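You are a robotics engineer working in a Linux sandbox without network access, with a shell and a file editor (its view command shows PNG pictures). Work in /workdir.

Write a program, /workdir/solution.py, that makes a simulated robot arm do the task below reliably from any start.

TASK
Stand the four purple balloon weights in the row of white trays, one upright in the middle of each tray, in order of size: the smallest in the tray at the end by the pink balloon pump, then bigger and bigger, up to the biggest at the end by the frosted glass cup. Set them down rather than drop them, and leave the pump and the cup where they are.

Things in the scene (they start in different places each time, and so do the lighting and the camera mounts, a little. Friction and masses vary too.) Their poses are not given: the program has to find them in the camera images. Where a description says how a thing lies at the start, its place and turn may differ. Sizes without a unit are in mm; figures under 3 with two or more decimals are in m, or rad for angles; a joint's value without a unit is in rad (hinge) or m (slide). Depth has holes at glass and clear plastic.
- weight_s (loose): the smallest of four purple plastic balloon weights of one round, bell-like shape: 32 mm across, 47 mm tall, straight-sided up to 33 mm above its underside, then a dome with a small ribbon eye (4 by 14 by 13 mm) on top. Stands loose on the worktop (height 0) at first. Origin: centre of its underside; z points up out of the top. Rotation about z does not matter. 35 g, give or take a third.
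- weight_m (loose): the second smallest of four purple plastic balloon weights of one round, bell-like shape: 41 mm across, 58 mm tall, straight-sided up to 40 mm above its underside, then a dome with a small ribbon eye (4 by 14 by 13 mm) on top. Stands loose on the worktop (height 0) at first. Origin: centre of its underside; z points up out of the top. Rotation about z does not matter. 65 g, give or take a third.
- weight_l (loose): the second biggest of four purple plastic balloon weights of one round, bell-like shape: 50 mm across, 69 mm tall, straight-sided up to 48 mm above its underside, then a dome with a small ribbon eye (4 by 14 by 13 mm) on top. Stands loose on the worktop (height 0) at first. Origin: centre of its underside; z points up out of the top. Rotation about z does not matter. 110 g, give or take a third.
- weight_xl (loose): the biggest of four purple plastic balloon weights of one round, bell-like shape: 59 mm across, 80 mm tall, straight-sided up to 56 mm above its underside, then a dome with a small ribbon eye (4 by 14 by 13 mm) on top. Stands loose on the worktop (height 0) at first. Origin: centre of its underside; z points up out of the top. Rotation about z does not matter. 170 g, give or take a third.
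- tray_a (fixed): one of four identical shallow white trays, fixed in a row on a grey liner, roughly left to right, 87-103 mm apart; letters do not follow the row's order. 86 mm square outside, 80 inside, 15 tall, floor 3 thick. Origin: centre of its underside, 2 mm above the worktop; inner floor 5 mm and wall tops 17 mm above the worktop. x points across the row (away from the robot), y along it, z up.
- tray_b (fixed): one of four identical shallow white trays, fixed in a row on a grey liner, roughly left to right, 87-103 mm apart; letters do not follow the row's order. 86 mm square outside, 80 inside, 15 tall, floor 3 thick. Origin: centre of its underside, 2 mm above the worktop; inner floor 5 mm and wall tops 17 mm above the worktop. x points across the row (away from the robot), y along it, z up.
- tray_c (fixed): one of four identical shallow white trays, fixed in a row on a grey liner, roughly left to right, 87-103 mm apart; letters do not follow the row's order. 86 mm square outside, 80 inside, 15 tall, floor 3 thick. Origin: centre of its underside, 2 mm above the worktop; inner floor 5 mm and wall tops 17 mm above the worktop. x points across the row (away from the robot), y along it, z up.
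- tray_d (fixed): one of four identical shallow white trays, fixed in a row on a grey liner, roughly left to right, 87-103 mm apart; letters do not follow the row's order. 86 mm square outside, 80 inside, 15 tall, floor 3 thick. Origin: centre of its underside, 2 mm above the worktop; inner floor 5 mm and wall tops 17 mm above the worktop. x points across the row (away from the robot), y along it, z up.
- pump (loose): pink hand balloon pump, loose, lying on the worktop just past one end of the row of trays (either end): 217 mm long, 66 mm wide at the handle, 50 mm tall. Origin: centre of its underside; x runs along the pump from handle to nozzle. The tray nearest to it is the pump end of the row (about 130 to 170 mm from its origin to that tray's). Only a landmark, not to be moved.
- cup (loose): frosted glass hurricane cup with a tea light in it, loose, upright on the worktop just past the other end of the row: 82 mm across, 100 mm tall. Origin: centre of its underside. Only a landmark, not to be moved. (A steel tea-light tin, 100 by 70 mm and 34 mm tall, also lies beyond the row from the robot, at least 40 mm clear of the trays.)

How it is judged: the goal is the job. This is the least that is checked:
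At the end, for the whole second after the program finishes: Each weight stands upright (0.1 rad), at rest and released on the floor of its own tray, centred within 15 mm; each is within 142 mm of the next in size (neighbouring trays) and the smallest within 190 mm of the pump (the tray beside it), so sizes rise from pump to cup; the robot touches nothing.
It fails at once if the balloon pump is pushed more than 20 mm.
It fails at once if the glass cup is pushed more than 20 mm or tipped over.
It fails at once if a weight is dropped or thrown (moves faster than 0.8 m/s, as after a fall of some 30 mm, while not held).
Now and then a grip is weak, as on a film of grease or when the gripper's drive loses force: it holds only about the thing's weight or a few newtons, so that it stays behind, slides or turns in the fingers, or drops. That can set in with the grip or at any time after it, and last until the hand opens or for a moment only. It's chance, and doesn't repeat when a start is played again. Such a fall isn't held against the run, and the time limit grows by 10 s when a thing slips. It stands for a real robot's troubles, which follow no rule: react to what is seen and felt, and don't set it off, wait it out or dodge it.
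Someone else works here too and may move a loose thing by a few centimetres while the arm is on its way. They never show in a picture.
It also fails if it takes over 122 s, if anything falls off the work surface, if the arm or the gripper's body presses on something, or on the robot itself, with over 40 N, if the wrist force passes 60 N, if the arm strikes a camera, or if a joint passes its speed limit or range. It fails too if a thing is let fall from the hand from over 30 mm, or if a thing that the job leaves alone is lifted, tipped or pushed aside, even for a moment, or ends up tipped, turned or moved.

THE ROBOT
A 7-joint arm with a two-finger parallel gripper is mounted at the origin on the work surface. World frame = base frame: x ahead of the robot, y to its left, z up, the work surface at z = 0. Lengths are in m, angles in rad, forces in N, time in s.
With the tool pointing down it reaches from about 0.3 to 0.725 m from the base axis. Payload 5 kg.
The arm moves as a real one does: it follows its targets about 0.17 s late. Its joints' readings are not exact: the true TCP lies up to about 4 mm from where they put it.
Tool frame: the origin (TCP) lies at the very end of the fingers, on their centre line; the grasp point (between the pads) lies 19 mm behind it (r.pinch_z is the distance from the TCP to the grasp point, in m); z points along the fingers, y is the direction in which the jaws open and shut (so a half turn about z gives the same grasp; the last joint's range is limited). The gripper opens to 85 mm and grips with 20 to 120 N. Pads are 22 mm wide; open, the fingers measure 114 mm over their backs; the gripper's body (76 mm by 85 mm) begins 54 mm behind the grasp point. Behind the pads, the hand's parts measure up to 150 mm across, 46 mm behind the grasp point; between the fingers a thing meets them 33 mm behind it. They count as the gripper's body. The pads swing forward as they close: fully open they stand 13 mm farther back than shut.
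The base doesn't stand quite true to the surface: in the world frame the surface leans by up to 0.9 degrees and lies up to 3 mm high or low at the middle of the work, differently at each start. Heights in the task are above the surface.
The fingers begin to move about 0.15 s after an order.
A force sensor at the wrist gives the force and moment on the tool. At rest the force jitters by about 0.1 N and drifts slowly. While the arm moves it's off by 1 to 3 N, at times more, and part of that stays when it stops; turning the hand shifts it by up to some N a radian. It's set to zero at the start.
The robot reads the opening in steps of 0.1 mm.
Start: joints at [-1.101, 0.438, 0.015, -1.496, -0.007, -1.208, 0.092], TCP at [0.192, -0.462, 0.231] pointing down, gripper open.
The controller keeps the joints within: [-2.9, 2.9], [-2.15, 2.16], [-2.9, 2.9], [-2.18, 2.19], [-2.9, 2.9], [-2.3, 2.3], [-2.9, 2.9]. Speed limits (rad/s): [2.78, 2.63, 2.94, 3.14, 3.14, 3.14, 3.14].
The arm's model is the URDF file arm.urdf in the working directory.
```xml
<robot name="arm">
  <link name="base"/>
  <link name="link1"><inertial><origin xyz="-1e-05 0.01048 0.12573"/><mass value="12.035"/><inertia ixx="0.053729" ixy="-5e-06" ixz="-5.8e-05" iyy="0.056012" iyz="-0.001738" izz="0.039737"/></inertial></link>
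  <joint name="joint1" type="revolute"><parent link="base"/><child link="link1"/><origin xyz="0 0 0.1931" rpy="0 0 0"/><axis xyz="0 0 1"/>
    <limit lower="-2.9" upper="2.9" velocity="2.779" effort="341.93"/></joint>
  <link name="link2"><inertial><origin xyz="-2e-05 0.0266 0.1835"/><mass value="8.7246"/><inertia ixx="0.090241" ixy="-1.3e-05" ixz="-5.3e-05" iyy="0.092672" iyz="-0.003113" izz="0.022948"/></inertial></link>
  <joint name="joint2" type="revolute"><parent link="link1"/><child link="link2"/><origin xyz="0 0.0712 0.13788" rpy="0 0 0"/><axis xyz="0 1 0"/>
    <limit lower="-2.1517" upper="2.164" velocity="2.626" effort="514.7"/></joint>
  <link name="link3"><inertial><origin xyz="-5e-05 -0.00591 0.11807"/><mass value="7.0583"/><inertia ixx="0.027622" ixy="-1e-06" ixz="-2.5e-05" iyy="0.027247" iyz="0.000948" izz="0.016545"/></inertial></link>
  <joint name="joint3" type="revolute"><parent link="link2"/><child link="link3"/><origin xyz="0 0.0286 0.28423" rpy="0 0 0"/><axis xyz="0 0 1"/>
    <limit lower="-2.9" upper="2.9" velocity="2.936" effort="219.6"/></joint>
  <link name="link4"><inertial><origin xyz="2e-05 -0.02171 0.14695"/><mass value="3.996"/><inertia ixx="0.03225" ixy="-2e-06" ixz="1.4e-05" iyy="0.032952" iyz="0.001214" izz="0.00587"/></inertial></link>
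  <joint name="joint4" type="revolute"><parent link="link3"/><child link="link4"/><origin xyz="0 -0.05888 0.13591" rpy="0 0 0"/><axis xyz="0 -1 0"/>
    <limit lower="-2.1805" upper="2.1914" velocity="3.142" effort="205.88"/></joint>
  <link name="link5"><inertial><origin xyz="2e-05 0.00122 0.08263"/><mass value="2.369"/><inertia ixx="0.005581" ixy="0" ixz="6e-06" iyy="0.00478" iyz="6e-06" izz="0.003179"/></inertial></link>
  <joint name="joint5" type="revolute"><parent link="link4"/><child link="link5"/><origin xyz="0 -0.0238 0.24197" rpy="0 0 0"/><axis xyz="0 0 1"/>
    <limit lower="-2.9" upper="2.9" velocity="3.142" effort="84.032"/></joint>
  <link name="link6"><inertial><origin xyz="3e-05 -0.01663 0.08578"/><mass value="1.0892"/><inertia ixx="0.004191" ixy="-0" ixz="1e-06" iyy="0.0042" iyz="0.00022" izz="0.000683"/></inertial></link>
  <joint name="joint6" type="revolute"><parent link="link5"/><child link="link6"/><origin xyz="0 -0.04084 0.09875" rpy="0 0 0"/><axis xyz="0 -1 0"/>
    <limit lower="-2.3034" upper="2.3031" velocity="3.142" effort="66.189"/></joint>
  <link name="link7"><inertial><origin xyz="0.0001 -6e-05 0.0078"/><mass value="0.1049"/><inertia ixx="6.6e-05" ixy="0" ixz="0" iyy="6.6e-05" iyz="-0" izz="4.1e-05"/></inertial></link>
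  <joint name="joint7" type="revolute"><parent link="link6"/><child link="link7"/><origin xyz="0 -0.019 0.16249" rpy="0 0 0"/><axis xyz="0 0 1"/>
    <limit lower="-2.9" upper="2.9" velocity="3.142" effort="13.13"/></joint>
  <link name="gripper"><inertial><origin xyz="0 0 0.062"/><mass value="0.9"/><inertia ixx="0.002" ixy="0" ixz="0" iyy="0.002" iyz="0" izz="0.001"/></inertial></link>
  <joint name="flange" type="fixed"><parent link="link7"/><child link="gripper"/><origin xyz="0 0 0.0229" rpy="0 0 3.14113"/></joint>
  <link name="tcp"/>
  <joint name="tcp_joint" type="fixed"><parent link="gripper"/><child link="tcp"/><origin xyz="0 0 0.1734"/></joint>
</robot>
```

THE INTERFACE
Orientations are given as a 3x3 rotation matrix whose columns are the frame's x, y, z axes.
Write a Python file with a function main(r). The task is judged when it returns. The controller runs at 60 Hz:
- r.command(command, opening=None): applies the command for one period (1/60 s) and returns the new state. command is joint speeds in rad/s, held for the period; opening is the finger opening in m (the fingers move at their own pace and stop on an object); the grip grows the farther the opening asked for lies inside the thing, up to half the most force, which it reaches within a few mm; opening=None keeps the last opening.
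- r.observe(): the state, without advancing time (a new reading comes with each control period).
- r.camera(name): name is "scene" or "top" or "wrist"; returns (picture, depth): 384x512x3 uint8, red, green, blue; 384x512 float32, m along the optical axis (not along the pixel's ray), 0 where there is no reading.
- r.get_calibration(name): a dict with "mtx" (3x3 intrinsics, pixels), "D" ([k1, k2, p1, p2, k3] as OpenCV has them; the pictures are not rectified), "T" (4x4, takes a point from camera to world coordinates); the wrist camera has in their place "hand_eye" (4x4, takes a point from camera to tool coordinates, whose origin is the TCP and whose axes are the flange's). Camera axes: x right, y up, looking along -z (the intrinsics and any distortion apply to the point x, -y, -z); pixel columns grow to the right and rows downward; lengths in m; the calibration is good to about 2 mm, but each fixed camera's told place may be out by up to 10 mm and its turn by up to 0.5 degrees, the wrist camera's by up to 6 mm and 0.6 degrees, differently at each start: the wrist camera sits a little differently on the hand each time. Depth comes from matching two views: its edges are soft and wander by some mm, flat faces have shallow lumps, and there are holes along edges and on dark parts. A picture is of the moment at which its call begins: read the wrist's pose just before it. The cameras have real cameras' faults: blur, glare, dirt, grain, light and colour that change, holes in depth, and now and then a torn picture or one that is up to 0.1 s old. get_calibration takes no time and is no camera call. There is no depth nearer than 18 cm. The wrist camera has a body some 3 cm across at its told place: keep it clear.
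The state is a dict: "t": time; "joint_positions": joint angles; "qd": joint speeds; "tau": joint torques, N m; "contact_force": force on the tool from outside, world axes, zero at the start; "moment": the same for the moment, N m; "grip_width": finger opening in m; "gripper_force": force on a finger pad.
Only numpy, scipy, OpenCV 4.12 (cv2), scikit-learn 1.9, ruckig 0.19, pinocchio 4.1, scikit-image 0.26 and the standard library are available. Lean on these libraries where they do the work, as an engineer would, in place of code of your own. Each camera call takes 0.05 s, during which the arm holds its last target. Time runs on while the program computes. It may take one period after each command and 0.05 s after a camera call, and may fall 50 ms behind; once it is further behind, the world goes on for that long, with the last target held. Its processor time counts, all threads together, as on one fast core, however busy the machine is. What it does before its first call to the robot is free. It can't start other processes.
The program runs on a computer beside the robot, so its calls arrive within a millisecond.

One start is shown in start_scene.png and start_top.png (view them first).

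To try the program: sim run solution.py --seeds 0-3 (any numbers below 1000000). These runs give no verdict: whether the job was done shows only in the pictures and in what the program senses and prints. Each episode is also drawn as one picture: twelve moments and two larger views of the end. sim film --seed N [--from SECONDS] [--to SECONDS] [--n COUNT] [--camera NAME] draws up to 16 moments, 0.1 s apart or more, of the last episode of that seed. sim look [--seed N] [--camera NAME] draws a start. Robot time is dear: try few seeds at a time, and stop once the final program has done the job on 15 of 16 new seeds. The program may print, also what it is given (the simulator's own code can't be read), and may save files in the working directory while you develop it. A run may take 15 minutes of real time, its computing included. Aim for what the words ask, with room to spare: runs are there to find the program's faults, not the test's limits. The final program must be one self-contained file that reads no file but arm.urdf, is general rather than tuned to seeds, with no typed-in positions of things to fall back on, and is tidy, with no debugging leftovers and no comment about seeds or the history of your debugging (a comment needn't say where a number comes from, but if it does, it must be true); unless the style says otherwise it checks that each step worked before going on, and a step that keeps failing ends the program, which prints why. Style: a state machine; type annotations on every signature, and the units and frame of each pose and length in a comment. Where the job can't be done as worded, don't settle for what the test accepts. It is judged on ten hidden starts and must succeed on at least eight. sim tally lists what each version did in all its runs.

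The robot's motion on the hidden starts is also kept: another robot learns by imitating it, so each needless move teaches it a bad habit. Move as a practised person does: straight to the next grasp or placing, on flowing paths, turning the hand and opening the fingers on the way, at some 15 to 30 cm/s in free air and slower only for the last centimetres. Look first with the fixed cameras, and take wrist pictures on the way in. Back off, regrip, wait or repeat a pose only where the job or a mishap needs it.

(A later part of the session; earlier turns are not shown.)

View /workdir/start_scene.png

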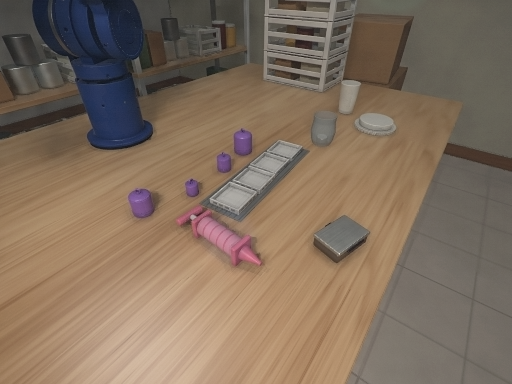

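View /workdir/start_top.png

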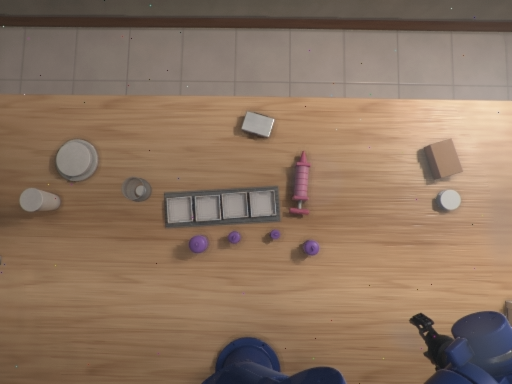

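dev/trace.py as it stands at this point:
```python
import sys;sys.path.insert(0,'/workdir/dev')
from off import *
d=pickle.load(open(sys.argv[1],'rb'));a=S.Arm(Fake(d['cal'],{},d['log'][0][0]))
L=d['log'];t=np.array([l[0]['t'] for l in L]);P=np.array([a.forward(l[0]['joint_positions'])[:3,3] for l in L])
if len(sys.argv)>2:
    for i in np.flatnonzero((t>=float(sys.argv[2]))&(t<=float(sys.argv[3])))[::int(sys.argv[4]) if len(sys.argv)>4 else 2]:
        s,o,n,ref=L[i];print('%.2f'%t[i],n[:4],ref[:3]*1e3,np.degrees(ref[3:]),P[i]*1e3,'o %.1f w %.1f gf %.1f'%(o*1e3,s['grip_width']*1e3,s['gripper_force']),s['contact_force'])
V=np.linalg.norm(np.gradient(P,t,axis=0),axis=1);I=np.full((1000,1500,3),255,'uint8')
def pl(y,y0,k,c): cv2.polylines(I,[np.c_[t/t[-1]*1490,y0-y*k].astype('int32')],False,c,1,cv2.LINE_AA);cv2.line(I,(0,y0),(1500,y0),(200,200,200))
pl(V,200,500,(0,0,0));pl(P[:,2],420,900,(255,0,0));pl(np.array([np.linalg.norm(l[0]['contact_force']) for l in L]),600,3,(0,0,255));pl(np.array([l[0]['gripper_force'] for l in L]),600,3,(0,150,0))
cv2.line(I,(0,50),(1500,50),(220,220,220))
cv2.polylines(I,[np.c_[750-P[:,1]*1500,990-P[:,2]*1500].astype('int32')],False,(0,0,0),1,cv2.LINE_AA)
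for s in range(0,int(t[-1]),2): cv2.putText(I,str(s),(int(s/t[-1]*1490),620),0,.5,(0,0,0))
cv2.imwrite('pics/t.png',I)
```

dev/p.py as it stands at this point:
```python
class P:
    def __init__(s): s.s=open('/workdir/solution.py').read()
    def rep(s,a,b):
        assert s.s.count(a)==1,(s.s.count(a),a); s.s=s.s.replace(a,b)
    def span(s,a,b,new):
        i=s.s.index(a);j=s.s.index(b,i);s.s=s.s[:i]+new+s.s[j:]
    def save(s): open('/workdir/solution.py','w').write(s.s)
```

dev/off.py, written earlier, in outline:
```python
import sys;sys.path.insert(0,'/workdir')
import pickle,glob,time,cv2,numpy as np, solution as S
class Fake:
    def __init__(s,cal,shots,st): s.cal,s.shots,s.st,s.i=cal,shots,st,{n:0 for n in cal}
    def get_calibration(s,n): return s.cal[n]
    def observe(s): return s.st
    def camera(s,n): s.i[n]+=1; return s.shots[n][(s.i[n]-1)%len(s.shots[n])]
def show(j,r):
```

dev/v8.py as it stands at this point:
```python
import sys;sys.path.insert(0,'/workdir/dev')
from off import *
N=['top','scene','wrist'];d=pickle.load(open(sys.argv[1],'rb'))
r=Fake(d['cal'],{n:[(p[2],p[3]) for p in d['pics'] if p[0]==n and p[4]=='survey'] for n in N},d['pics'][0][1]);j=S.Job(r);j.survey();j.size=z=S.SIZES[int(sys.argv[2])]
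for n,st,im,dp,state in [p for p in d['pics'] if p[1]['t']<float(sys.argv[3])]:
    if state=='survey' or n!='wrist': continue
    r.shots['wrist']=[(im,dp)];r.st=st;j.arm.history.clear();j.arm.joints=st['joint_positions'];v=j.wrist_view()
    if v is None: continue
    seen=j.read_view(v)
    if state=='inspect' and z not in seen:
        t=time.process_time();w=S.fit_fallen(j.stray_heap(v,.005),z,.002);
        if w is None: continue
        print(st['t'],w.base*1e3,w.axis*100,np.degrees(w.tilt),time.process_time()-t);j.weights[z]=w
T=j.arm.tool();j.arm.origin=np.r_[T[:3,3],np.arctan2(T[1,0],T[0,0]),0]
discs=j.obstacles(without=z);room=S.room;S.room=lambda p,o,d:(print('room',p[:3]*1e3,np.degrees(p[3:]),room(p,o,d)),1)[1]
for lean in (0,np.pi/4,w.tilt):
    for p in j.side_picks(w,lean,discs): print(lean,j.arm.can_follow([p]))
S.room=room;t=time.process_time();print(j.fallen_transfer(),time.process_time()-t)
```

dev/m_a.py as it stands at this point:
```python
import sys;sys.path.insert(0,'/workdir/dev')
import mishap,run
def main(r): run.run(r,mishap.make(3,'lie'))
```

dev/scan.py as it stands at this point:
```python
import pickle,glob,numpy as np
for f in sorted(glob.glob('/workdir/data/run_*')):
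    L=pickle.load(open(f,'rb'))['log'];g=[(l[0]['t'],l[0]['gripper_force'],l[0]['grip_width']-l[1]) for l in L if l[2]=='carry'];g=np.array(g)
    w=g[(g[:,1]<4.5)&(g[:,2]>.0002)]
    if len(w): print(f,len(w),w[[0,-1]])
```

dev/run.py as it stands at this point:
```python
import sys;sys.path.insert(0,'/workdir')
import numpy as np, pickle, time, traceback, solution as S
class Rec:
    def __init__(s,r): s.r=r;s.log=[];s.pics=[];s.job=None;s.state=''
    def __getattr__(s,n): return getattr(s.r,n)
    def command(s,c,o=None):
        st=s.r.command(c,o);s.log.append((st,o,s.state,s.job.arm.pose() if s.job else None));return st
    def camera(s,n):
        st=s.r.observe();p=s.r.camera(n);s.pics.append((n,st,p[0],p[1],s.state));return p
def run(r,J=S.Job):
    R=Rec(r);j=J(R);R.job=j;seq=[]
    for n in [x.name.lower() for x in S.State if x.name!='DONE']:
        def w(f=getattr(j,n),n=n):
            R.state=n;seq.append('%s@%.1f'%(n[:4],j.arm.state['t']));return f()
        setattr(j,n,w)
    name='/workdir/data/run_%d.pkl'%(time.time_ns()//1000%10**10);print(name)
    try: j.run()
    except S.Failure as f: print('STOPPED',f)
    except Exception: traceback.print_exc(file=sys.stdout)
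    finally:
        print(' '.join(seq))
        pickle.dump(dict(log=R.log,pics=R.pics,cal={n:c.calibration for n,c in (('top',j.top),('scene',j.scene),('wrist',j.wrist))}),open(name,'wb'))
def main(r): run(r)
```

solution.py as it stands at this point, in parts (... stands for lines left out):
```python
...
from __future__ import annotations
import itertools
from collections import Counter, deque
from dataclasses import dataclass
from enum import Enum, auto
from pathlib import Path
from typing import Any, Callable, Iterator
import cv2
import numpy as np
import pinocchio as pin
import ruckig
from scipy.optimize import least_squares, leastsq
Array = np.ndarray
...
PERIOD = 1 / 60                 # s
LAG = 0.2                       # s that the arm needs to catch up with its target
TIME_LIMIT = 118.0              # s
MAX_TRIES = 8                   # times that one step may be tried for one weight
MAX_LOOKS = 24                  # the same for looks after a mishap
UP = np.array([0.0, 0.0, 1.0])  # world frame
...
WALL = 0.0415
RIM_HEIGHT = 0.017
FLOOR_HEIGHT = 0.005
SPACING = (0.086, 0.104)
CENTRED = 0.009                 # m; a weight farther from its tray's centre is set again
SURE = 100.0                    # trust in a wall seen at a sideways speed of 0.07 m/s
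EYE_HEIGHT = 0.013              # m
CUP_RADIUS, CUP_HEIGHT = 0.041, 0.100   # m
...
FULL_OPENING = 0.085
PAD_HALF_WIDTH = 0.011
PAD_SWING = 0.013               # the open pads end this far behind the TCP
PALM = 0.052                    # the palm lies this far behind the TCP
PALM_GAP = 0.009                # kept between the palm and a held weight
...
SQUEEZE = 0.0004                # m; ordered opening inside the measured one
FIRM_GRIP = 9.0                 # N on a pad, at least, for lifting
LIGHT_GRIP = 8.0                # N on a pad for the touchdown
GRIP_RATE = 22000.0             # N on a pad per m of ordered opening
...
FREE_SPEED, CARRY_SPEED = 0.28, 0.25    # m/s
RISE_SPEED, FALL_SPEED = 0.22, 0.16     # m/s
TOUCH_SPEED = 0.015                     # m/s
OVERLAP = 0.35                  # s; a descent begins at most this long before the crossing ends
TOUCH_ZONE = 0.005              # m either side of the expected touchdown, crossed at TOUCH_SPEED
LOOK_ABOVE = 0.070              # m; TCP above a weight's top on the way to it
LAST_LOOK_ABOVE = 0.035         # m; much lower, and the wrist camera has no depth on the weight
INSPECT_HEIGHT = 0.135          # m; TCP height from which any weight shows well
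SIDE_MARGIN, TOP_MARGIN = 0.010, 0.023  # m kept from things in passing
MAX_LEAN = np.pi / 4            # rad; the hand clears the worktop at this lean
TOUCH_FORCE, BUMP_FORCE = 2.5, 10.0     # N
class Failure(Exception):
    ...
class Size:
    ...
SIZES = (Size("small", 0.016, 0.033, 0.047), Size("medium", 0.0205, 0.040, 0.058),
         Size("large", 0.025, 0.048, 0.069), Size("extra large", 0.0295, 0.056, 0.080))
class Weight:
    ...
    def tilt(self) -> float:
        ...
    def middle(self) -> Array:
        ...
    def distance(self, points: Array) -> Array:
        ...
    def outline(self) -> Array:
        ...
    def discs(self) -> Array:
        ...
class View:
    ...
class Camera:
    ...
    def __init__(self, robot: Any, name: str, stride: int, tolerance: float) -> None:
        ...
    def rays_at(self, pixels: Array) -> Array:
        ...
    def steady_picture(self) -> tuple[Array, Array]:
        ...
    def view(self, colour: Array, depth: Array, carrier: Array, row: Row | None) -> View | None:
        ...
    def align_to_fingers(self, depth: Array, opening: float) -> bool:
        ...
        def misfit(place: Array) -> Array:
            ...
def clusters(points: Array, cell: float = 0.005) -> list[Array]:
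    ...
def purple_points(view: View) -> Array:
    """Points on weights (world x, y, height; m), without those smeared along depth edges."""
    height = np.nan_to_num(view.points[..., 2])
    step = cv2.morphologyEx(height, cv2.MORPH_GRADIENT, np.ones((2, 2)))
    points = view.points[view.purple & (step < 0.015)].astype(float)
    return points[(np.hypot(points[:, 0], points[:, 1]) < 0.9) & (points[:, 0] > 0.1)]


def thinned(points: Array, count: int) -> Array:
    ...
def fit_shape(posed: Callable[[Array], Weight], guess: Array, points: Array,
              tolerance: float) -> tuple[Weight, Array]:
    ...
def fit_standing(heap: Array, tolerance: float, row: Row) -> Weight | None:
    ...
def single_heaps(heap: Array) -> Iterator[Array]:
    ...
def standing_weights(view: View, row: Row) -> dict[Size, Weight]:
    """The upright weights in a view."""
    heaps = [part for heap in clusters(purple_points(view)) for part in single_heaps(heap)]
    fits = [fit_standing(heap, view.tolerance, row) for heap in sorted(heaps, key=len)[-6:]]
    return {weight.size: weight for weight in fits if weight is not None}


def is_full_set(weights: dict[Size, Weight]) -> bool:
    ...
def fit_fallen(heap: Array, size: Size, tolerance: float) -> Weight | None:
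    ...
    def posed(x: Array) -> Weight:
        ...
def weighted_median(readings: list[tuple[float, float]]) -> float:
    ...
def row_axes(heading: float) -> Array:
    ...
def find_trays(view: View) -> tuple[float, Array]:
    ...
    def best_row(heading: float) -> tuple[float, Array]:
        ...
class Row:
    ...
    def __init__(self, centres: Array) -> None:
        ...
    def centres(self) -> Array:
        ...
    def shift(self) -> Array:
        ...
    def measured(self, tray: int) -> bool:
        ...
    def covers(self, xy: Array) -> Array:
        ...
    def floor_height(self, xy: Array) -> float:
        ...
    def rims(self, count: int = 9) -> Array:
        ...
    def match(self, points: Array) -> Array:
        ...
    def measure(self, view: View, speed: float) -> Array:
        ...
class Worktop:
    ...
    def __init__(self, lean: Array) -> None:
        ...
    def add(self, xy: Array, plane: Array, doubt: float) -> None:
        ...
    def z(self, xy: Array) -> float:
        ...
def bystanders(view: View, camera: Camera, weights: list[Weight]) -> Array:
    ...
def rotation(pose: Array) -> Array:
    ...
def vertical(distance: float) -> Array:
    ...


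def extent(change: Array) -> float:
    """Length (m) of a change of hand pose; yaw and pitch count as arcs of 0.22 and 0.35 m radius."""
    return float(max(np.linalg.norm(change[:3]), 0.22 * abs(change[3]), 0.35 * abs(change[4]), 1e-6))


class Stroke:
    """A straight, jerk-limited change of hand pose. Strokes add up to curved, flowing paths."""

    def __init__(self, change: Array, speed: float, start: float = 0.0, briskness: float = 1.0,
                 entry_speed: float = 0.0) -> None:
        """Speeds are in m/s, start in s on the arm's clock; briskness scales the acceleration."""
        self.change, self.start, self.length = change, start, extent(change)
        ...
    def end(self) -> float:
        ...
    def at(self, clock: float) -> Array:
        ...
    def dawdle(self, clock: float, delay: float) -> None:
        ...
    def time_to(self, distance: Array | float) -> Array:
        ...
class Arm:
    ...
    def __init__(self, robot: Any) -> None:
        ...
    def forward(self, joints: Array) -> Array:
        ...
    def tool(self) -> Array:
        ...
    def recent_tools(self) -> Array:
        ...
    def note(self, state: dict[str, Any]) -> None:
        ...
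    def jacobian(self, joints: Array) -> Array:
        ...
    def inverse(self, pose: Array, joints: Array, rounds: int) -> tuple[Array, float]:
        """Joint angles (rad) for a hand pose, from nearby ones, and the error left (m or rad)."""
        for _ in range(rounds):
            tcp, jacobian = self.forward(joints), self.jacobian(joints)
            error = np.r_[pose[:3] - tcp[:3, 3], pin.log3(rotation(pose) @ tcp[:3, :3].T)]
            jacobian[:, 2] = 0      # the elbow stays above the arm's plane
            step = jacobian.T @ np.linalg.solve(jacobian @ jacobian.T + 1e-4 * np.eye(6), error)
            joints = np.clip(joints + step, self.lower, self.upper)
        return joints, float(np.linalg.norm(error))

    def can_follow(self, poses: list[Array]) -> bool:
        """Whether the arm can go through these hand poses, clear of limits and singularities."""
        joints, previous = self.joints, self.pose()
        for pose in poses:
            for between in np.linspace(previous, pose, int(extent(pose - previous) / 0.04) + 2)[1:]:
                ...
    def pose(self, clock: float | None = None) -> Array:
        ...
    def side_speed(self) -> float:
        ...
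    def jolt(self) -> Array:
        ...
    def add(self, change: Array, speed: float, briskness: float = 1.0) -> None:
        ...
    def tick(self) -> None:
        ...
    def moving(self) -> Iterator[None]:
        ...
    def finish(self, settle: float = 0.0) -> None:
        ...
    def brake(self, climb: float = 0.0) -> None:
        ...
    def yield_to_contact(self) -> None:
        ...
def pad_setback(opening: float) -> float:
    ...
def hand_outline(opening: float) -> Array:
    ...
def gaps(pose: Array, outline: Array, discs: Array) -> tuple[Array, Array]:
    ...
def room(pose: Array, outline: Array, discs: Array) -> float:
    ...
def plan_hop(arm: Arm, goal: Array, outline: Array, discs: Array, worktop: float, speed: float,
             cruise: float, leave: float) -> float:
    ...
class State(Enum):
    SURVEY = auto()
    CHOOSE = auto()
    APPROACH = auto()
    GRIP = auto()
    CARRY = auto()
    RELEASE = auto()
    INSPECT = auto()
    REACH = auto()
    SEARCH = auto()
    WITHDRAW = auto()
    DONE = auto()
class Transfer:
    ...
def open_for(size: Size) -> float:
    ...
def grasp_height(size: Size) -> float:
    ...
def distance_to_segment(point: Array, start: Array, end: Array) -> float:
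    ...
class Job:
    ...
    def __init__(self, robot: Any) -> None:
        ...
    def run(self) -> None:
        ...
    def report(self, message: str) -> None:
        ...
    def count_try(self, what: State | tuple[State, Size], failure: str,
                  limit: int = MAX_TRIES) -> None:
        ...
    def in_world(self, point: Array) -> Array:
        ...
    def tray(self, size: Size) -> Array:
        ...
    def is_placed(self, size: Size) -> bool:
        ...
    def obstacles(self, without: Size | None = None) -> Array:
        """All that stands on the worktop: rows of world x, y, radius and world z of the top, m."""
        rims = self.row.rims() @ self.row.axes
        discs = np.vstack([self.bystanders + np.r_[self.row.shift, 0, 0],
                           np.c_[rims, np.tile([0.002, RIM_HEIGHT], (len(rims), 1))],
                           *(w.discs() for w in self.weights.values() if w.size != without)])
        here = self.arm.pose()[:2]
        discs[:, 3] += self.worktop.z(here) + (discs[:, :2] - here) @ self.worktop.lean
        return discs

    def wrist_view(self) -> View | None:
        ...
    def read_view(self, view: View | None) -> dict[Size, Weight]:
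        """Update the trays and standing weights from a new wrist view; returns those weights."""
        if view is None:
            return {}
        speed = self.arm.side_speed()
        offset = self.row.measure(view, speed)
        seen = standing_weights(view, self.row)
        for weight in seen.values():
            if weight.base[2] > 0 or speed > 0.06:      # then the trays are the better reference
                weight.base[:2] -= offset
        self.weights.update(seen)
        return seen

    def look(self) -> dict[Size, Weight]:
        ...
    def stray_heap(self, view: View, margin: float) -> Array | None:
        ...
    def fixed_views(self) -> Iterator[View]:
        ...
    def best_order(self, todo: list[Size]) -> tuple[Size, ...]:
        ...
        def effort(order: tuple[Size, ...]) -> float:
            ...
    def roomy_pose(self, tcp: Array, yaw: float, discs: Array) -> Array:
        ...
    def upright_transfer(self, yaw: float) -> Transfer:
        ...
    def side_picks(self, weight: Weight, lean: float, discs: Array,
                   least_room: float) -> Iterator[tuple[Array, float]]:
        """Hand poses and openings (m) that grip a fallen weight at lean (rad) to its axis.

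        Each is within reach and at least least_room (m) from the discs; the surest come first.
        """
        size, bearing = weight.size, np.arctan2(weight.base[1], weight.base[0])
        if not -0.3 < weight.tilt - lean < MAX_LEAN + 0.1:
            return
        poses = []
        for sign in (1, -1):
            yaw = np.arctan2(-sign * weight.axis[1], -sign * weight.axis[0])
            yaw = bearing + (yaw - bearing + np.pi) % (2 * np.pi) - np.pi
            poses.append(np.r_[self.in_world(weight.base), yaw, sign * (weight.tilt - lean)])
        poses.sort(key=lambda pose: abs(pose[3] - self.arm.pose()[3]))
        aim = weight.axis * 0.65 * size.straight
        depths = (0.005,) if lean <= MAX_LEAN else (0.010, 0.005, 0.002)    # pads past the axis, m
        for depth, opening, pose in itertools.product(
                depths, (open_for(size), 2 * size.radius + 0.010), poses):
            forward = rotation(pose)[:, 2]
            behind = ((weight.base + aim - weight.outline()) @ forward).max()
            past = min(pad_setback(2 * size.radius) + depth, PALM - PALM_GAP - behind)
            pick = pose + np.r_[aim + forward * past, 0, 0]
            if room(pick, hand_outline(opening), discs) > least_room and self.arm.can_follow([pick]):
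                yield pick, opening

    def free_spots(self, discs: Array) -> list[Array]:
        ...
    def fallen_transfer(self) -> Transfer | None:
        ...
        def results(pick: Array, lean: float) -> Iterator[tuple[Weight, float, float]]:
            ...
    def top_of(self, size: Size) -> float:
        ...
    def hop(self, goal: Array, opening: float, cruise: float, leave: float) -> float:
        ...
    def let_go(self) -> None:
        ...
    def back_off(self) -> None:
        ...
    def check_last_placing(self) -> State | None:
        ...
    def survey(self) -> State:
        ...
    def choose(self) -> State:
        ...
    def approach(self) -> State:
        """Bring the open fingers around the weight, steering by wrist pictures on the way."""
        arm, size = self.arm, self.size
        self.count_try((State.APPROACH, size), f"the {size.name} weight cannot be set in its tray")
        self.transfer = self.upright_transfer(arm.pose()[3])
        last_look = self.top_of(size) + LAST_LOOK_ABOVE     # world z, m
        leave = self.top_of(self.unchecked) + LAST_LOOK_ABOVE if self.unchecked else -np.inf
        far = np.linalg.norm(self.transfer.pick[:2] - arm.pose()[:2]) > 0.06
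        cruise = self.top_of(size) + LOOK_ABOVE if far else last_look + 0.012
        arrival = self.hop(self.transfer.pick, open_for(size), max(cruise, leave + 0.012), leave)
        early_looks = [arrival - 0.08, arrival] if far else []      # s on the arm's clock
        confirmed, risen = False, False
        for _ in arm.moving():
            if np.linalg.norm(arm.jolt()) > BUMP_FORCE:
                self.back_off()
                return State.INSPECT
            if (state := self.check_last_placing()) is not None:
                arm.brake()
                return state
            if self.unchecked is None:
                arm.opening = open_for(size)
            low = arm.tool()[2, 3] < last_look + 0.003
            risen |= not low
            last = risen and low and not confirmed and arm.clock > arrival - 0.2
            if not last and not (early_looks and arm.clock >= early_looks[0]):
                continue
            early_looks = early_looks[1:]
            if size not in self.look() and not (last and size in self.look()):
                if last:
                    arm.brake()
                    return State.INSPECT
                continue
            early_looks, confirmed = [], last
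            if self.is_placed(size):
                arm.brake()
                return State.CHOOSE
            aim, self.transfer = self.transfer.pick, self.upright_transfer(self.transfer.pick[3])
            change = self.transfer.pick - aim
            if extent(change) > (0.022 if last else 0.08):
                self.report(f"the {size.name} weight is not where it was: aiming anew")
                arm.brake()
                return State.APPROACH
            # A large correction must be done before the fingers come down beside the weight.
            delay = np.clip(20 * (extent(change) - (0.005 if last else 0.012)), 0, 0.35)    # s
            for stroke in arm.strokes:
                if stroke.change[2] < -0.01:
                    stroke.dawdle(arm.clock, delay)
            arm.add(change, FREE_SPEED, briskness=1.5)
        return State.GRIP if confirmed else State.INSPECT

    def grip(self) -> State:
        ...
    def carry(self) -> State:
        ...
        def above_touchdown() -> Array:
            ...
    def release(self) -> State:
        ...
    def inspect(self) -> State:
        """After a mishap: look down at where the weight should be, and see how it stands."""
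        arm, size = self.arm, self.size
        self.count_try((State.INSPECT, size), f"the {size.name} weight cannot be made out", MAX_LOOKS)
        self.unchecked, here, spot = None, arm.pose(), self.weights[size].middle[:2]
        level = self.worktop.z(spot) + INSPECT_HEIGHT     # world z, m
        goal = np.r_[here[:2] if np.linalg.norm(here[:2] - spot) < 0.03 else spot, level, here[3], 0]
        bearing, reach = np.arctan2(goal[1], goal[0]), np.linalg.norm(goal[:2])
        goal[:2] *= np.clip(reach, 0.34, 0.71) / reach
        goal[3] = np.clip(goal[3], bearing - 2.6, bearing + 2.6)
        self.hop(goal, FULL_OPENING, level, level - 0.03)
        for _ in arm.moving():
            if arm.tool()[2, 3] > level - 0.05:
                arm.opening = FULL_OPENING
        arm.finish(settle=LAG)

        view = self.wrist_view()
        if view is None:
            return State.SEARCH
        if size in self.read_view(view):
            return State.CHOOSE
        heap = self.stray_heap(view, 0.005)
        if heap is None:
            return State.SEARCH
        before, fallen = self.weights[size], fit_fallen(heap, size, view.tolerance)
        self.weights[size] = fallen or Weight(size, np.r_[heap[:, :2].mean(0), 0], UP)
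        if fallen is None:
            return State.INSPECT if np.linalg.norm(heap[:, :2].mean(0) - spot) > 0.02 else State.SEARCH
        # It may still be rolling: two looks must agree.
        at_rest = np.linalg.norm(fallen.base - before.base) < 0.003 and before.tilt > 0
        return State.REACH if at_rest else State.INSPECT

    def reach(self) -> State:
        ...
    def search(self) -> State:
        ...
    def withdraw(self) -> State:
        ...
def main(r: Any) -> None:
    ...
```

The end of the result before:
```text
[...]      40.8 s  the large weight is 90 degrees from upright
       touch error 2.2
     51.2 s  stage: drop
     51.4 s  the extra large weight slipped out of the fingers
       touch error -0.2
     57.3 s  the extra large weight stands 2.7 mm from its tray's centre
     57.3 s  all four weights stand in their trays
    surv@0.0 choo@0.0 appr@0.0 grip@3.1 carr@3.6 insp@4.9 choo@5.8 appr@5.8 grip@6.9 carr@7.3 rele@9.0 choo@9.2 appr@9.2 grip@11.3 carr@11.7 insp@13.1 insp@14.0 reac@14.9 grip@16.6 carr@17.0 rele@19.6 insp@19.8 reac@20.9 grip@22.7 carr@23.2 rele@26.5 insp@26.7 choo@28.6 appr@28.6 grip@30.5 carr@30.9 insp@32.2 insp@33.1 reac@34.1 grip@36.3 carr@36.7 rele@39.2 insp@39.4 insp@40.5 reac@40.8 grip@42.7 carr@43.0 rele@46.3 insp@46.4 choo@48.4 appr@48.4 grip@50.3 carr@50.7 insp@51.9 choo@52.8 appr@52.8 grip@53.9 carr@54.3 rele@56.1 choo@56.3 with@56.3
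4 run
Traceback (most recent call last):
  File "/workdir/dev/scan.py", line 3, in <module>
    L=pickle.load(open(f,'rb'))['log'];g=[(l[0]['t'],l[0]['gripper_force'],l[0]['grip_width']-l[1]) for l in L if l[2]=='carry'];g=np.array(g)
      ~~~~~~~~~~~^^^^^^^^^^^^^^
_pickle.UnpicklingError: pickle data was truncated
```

```bash
cd /workdir; export OMP_NUM_THREADS=1; rm data/run_1413269944.pkl; python3 dev/scan.py; python3 dev/trace.py data/run_1413420861.pkl 34.1 34.8 2; sed -i 's/^for lean in (0,np.pi.*$/for lean in (np.pi\/4,w.tilt):/; s/^    for p in j.side_picks.*$/    for p in j.side_picks(w,lean,discs,.004): print("ok",lean)/; s/w=S.fit_fallen(j.stray_heap(v,.005),z,.002);/h=j.stray_heap(v,.005);w=S.fit_fallen(h,z,.002) if h is not None else None;/; s/^discs=j.obst/w=j.weights[z];print(j.row.centres*1e3,[(s.name,x.base*1e3) for s,x in j.weights.items()]);discs=j.obst/' dev/v8.py; python3 dev/v8.py data/run_1413420861.pkl 1 99 | cut -c1-400; python3 dev/v8.py data/run_1413110591.pkl 2 99| cut -c1-400; sim film --seed 34 --from 63 --to 76 --n 12;  sim film --seed 33 --from 32.2 --to 34.7 --n 6 --camera wrist; ls -t pics | head -6
```

```text
34.11 reac [670.5  95.3  24.2] [5.1 0. ] [672.2  97.1  52.9] o 67.0 w 67.0 gf 0.0 [ 0.5 -0.1 -0.1]
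34.14 reac [670.5  95.3  20.5] [5.1 0. ] [671.6  97.   46.8] o 67.0 w 67.0 gf 0.0 [-0.2 -0.3 -0. ]
34.17 reac [670.5  95.3  17.8] [5.1 0. ] [671.   97.   40.8] o 67.0 w 67.0 gf 0.0 [-0.3 -0.5  0.4]
34.21 reac [670.5  95.3  16.1] [5.1 0. ] [670.5  96.9  35. ] o 67.0 w 67.0 gf 0.0 [ 0.1 -0.4 -0.8]
34.24 reac [670.5  95.3  15.2] [5.1 0. ] [670.   96.7  29.7] o 67.0 w 67.0 gf 0.0 [-0.2  0.4 -0.9]
34.27 reac [670.5  95.3  14.8] [5.1 0. ] [669.6  96.4  25.2] o 67.0 w 67.0 gf 0.0 [-0.  -0.2 -1.4]
34.31 reac [670.5  95.3  14.8] [5.1 0. ] [669.3  96.2  21.4] o 67.0 w 67.0 gf 0.0 [-0.2 -0.1 -0.7]
34.34 grip [670.5  95.3  14.8] [5.1 0. ] [669.1  96.1  18.6] o 40.1 w 67.0 gf 0.0 [-0.5  0.4 -0.6]
34.38 grip [670.5  95.3  14.8] [5.1 0. ] [669.1  95.9  16.7] o 40.1 w 67.0 gf 0.0 [-0.5 -0.6 -1.3]
34.41 grip [670.5  95.3  14.8] [5.1 0. ] [669.3  95.7  15.6] o 40.1 w 67.0 gf 0.0 [-0.1 -0.3 -0.8]
34.44 grip [670.5  95.3  14.8] [5.1 0. ] [669.7  95.5  15.2] o 40.1 w 67.0 gf 0.0 [-0.5 -0.6 -0.5]
34.48 grip [670.5  95.3  14.8] [5.1 0. ] [670.1  95.4  15.2] o 40.1 w 67.0 gf 0.0 [-0.1 -0.4  0.3]
34.51 grip [670.5  95.3  14.8] [5.1 0. ] [670.5  95.4  15.2] o 40.1 w 63.5 gf 0.0 [-0.3 -0.5 -0.5]
34.54 grip [670.5  95.3  14.8] [5.1 0. ] [670.7  95.3  15.2] o 40.1 w 58.8 gf 0.0 [-0.  -0.5 -0.3]
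34.58 grip [670.5  95.3  14.8] [5.1 0. ] [670.8  95.4  15.1] o 40.1 w 53.9 gf 0.0 [-0.2 -0.4 -0.3]
34.61 grip [670.5  95.3  14.8] [5.1 0. ] [670.8  95.4  15.1] o 40.1 w 48.9 gf 2.7 [-0.8  2.   5.1]
34.64 grip [670.5  95.3  14.8] [5.1 0. ] [671.1  95.4  15.4] o 40.1 w 44.0 gf 20.4 [-3.3  0.9 40.6]
34.67 grip [670.5  95.3  14.8] [5.1 0. ] [671.2  95.8  15.5] o 61.0 w 40.9 gf 30.8 [-7.1 18.8 60.7]
34.71 grip [670.5  95.3  14.8] [5.1 0. ] [671.2  95.6  15.5] o 61.0 w 40.5 gf 30.1 [-9.2 26.  60.1]
14.4917 [691.3 -37.   35.3] [-13.3  99.1  -0.8] 90.45318149080101 0.09650671100000041
15.4417 [687.2   7.2  35. ] [ 12.2 -99.2   1.8] 88.9830734166008 0.10787968200000009
31.325 [643.7  92.5  25.5] [99.7  7.5 -0.4] 90.22024154484413 0.11103628600000004
32.2583 [644.6  93.   25.7] [99.6  9.  -1.2] 90.67834891345545 0.10679702100000021
[[ 646.8  165.6]
 [ 658.1   72.3]
 [ 673.   -23.6]
 [ 694.7 -118.3]] [('small', array([459.5, 190.2,   0. ])), ('medium', array([644.6,  93. ,  25.7])), ('large', array([674.1, -26.5,   5. ])), ('extra large', array([ 697.3, -120.6,    5. ]))]
room [665.6  94.9  22.2] [  5.1 -45.7] 0.002371611817379585
room [665.6  94.9  22.2] [185.1  45.7] 0.002371611817379611
room [665.6  94.9  22.2] [  5.1 -45.7] 0.002801316604410198
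room [665.6  94.9  22.2] [185.1  45.7] 0.002801316604410185
room [670.5  95.3  15.2] [5.1 0. ] 0.00898435966163123
ok 1.5826357488120202
room [670.5  95.3  15.2] [185.1   0. ] 0.008984359661631256
room [670.5  95.3  15.2] [5.1 0. ] 0.0023140783217314278
ok 1.5826357488120202
room [670.5  95.3  15.2] [185.1   0. ] 0.0023140783217314173
room [670.5  95.3  20.2] [5.1 0. ] 0.015
ok 1.5826357488120202
room [670.5  95.3  20.2] [185.1   0. ] 0.015
room [670.5  95.3  20.2] [5.1 0. ] 0.012283446263418093
ok 1.5826357488120202
room [670.5  95.3  20.2] [185.1   0. ] 0.01228344626341811
room [670.5  95.3  23.2] [5.1 0. ] 0.015
ok 1.5826357488120202
room [670.5  95.3  23.2] [185.1   0. ] 0.015
room [670.5  95.3  23.2] [5.1 0. ] 0.015
ok 1.5826357488120202
room [670.5  95.3  23.2] [185.1   0. ] 0.015
Transfer(pick=array([0.7, 0.1, 0. , 0.1, 0. ]), place=array([ 0.5,  0.1,  0. , -1.5,  0. ]), opening=0.067, weight=Weight(size=Size(name='medium', radius=0.0205, straight=0.04, height=0.058), base=array([0.6, 0.1, 0. ]), axis=array([ 1. ,  0.1, -0. ])), result=Weight(size=Size(name='medium', radius=0.0205, straight=0.04, height=0.058), base=array([0.5, 0.1, 0. ]), axis=array([ 0.1, -1. ,  0. ]))) 
11.175 [587.8  22.8  30.2] [100.   -2.2  -0.1] 90.06307735644322 0.08594959800000002
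12.0917 [588.   23.1  30.4] [100.   -2.6  -1. ] 90.59287154694003 0.10632464999999991
[[ 604.3 -184.3]
 [ 608.3  -88.1]
 [ 604.4   10.4]
 [ 596.3   97.2]] [('small', array([ 523.7, -135.8,    0. ])), ('medium', array([402.3, 156. ,   0. ])), ('large', array([588. ,  23.1,  30.4])), ('extra large', array([598.8,  95.1,   5. ]))]
room [613.4  22.4  27.7] [ -1.5 -45.6] -0.004294288036618622
room [613.4  22.4  27.7] [178.5  45.6] -0.004294288036618622
room [613.4  22.4  27.7] [ -1.5 -45.6] 0.0009206162438998716
room [613.4  22.4  27.7] [178.5  45.6] 0.0009206162438998716
room [619.2  22.3  20.3] [-1.5  0. ] -0.014707924731958968
ok 1.5811438873303922
room [619.2  22.3  20.3] [178.5   0. ] -0.014707924731958968
room [619.2  22.3  20.3] [-1.5  0. ] -0.007602639251906122
ok 1.5811438873303922
room [619.2  22.3  20.3] [178.5   0. ] -0.007602639251906136
room [619.2  22.3  25.3] [-1.5  0. ] -0.01470792473195898
ok 1.5811438873303922
room [619.2  22.3  25.3] [178.5   0. ] -0.014707924731958968
room [619.2  22.3  25.3] [-1.5  0. ] -0.007602639251906136
ok 1.5811438873303922
room [619.2  22.3  25.3] [178.5   0. ] -0.007602639251906136
room [619.2  22.3  28.3] [-1.5  0. ] -0.007444970544257107
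ok 1.5811438873303922
room [619.2  22.3  28.3] [178.5   0. ] -0.007444970544257107
room [619.2  22.3  28.3] [-1.5  0. ] -0.007602639251906136
ok 1.5811438873303922
room [619.2  22.3  28.3] [178.5   0. ] -0.007602639251906136
None 0.015385216999999951
picture: /workdir/pics/part_1_34.png
picture: /workdir/pics/part_2_33.png
part_2_33.png
part_1_34.png
t.png
film_47_36.png
film_47_35.png
film_47_34.png
```

View /workdir/pics/part_1_34.png

View /workdir/pics/part_2_33.png

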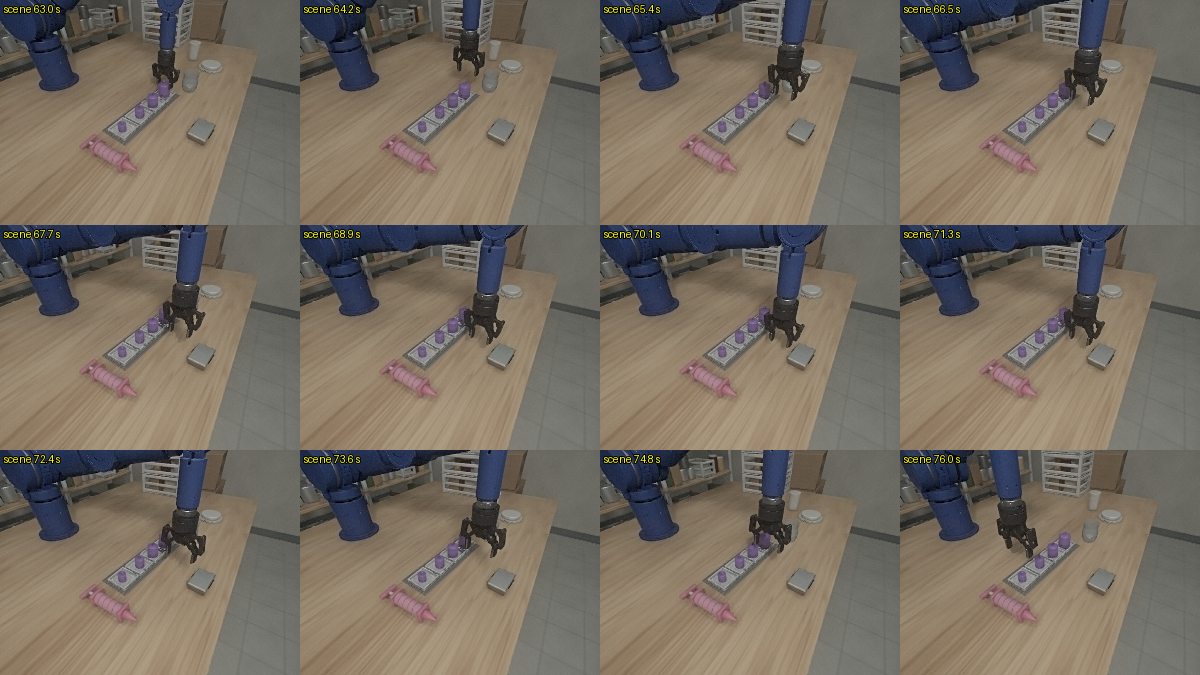

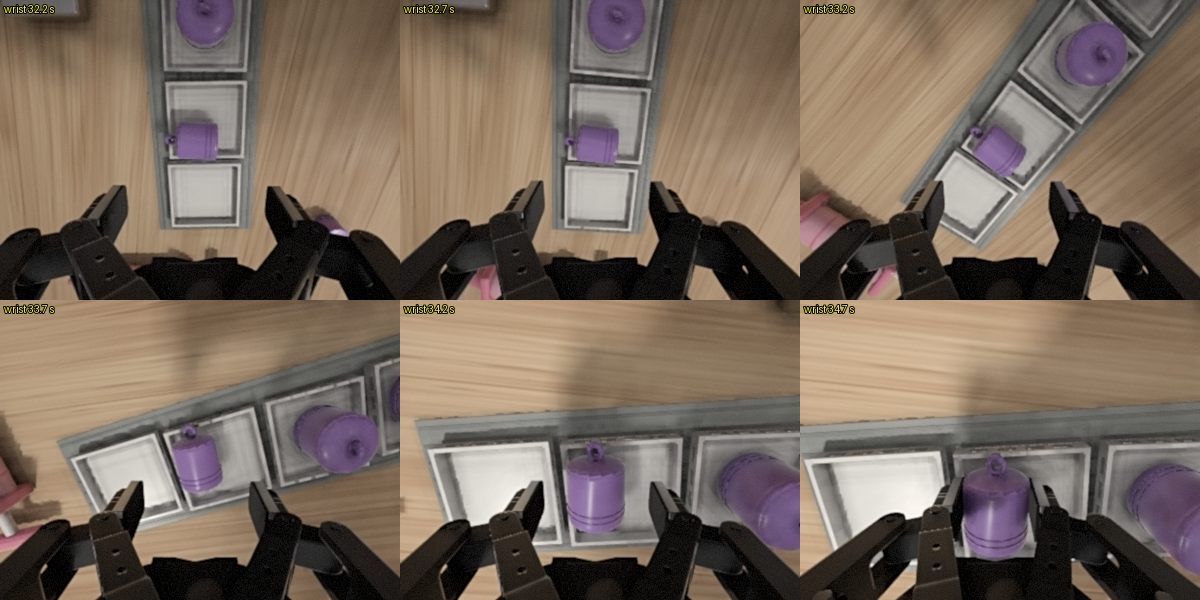

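```bash
cd /workdir; cat > dev/patch13.py <<'E'
from p import P
p=P();rep=p.rep
rep('''    return {weight.size: weight for weight in fits if weight is not None}
''','''    raised = view.points[view.points[..., 2] > RIM_HEIGHT + 0.008][:, :2]

    def stands_alone(weight: Weight) -> bool:
        """A purple gleam on some larger thing is no weight."""
        gap = np.linalg.norm(raised - weight.base[:2], axis=1) - weight.size.radius
        return np.sum((gap > 0.006) & (gap < 0.014)) < 0.3 * np.sum(gap < 0.002)

    return {weight.size: weight for weight in fits if weight is not None and stands_alone(weight)}
''')
rep("(np.hypot(points[:, 0], points[:, 1]) < 0.9) & (points[:, 0] > 0.1)]","(np.hypot(points[:, 0], points[:, 1]) < REACH[1] + 0.04) & (points[:, 0] > 0.1)]")
rep("# Motion.\n","# Motion.\nREACH = (0.32, 0.735)                   # m from the base axis, with the hand pointing down\n")
rep("np.clip(reach, 0.34, 0.71)","np.clip(reach, REACH[0] + 0.02, REACH[1] - 0.025)")
rep('''        seen = standing_weights(view, self.row)
''','''        # Only the weight being worked on can have strayed far.
        seen = {size: weight for size, weight in standing_weights(view, self.row).items()
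                if size == self.size or np.linalg.norm(weight.base - self.weights[size].base) < 0.1}
''')
rep('''        self.transfer = self.upright_transfer(arm.pose()[3])
''','''        if not REACH[0] < np.linalg.norm(self.weights[size].base[:2]) < REACH[1]:
            raise Failure(f"the {size.name} weight is out of reach")
        self.transfer = self.upright_transfer(arm.pose()[3])
''')
rep("np.tile([0.002, RIM_HEIGHT]","np.tile([0.004, RIM_HEIGHT]")
rep('''            if room(pick, hand_outline(opening), discs) > least_room and self''','''            sweep = np.vstack([hand_outline(w) for w in np.linspace(2 * size.radius, opening, 3)])
            if room(pick, sweep, discs) > least_room and self''')
p.span("            jacobian[:, 2] = 0 ","        return joints, float",'''            jacobian[:, 2] = 0      # the elbow stays above the arm's plane
            step = damped_solve(jacobian, error)
            stuck = (joints + step < self.lower) | (joints + step > self.upper)
            if stuck.any():         # at a joint's limit, the hand's attitude gives way, not its place
                priority = np.array([1, 1, 1, 0.05, 0.05, 0.05])
                step = np.where(stuck, np.clip(joints + step, self.lower, self.upper) - joints, 0)
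                step += damped_solve(jacobian * ~stuck * priority[:, None],
                                     (error - jacobian @ step) * priority)
            joints = np.clip(joints + step, self.lower, self.upper)
''')
rep('''class Stroke:''','''def damped_solve(jacobian: Array, error: Array) -> Array:
    """The joint step (rad) that best removes a tool error (world axes; m and rad)."""
    return jacobian.T @ np.linalg.solve(jacobian @ jacobian.T + 1e-4 * np.eye(6), error)


class Stroke:''')
p.save()
E
python3 dev/patch13.py; export OMP_NUM_THREADS=1
sed -i 's/pics=R.pics,/pics=R.pics[:60],/' dev/run.py
cat > dev/stats2.py <<'E'
import sys;sys.path.insert(0,'/workdir/dev')
from off import *
N=['top','scene','wrist'];ratios={n:[] for n in N};miss=0;tot=0;T=[]
for f in sorted(glob.glob('data/run_*')):
    d=pickle.load(open(f,'rb'))
    r=Fake(d['cal'],{n:[(p[2],p[3]) for p in d['pics'] if p[0]==n and p[4]=='survey'] for n in N},d['pics'][0][1]);j=S.Job(r);st=j.survey()
    V=[(c.name,c.view(*c.steady_picture(),np.eye(4),None)) for c in (j.top,j.scene)];n2=[len(S.standing_weights(v,j.row)) for _,v in V]
    if st.name!='CHOOSE' or n2!=[4,4]: print(f,st,n2)
    for n,st,im,dp,state in d['pics']:
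        if state=='survey' or n!='wrist': continue
        j.arm.state=st;v=j.wrist.view(im,dp,j.arm.tool(),j.row)
        if v is not None: V.append((n,v))
    for n,v in V:
        R=v.points[v.points[...,2]>.025][:,:2]
        for H in S.clusters(S.purple_points(v)):
            onb=(np.linalg.norm(j.bystanders[:,:2]-H[:,:2].mean(0),axis=1)-j.bystanders[:,2]).min()<.005
            for h in S.single_heaps(H):
                w=S.fit_standing(h,v.tolerance,j.row)
                if w is None:
                    if onb and len(h)>60: print('  purple on bystander',f,n,len(h),h.mean(0)*1e3)
                    continue
                g=np.linalg.norm(R-w.base[:2],axis=1)-w.size.radius;q=np.sum((g>.006)&(g<.014))/np.sum(g<.002);ratios[n].append(q)
                if onb or q>.2: print('FIT',f,n,w.size.name,w.base*1e3,'%.2f'%q,onb)
np.set_printoptions(precision=2)
for n in N: print(n,len(ratios[n]),np.percentile(ratios[n],[50,99,100]))
a=j.arm
for r_ in (.38,.35,.33):
    q,e=a.inverse(np.array([r_,0,.02,-1.3,0]),a.inverse(np.array([.45,0,.02,-1.3,0]),a.joints,30)[0],10);print(a.forward(q)[:3,3]*1e3,e,q)
E
python3 dev/stats2.py
```

```text
data/run_345834360.pkl State.CHOOSE [1, 4]
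FIT data/run_345834360.pkl wrist medium [606.3 -92.9   5. ] 0.00 True
top 129 [0.   0.04 0.05]
scene 132 [0.01 0.05 0.09]
wrist 845 [0.   0.03 0.05]
[380.  -0.  20.] 1.2742613960944994e-16 [ 0.1   0.57  0.02 -2.12 -0.02 -0.46  1.43]
[350.38   0.    20.05] 0.05877224882902958 [ 0.09  0.56  0.02 -2.14  0.03 -0.5   1.37]
[330.75   0.    20.08] 0.110842637600452 [ 0.07  0.56  0.02 -2.14  0.06 -0.55  1.33]
```

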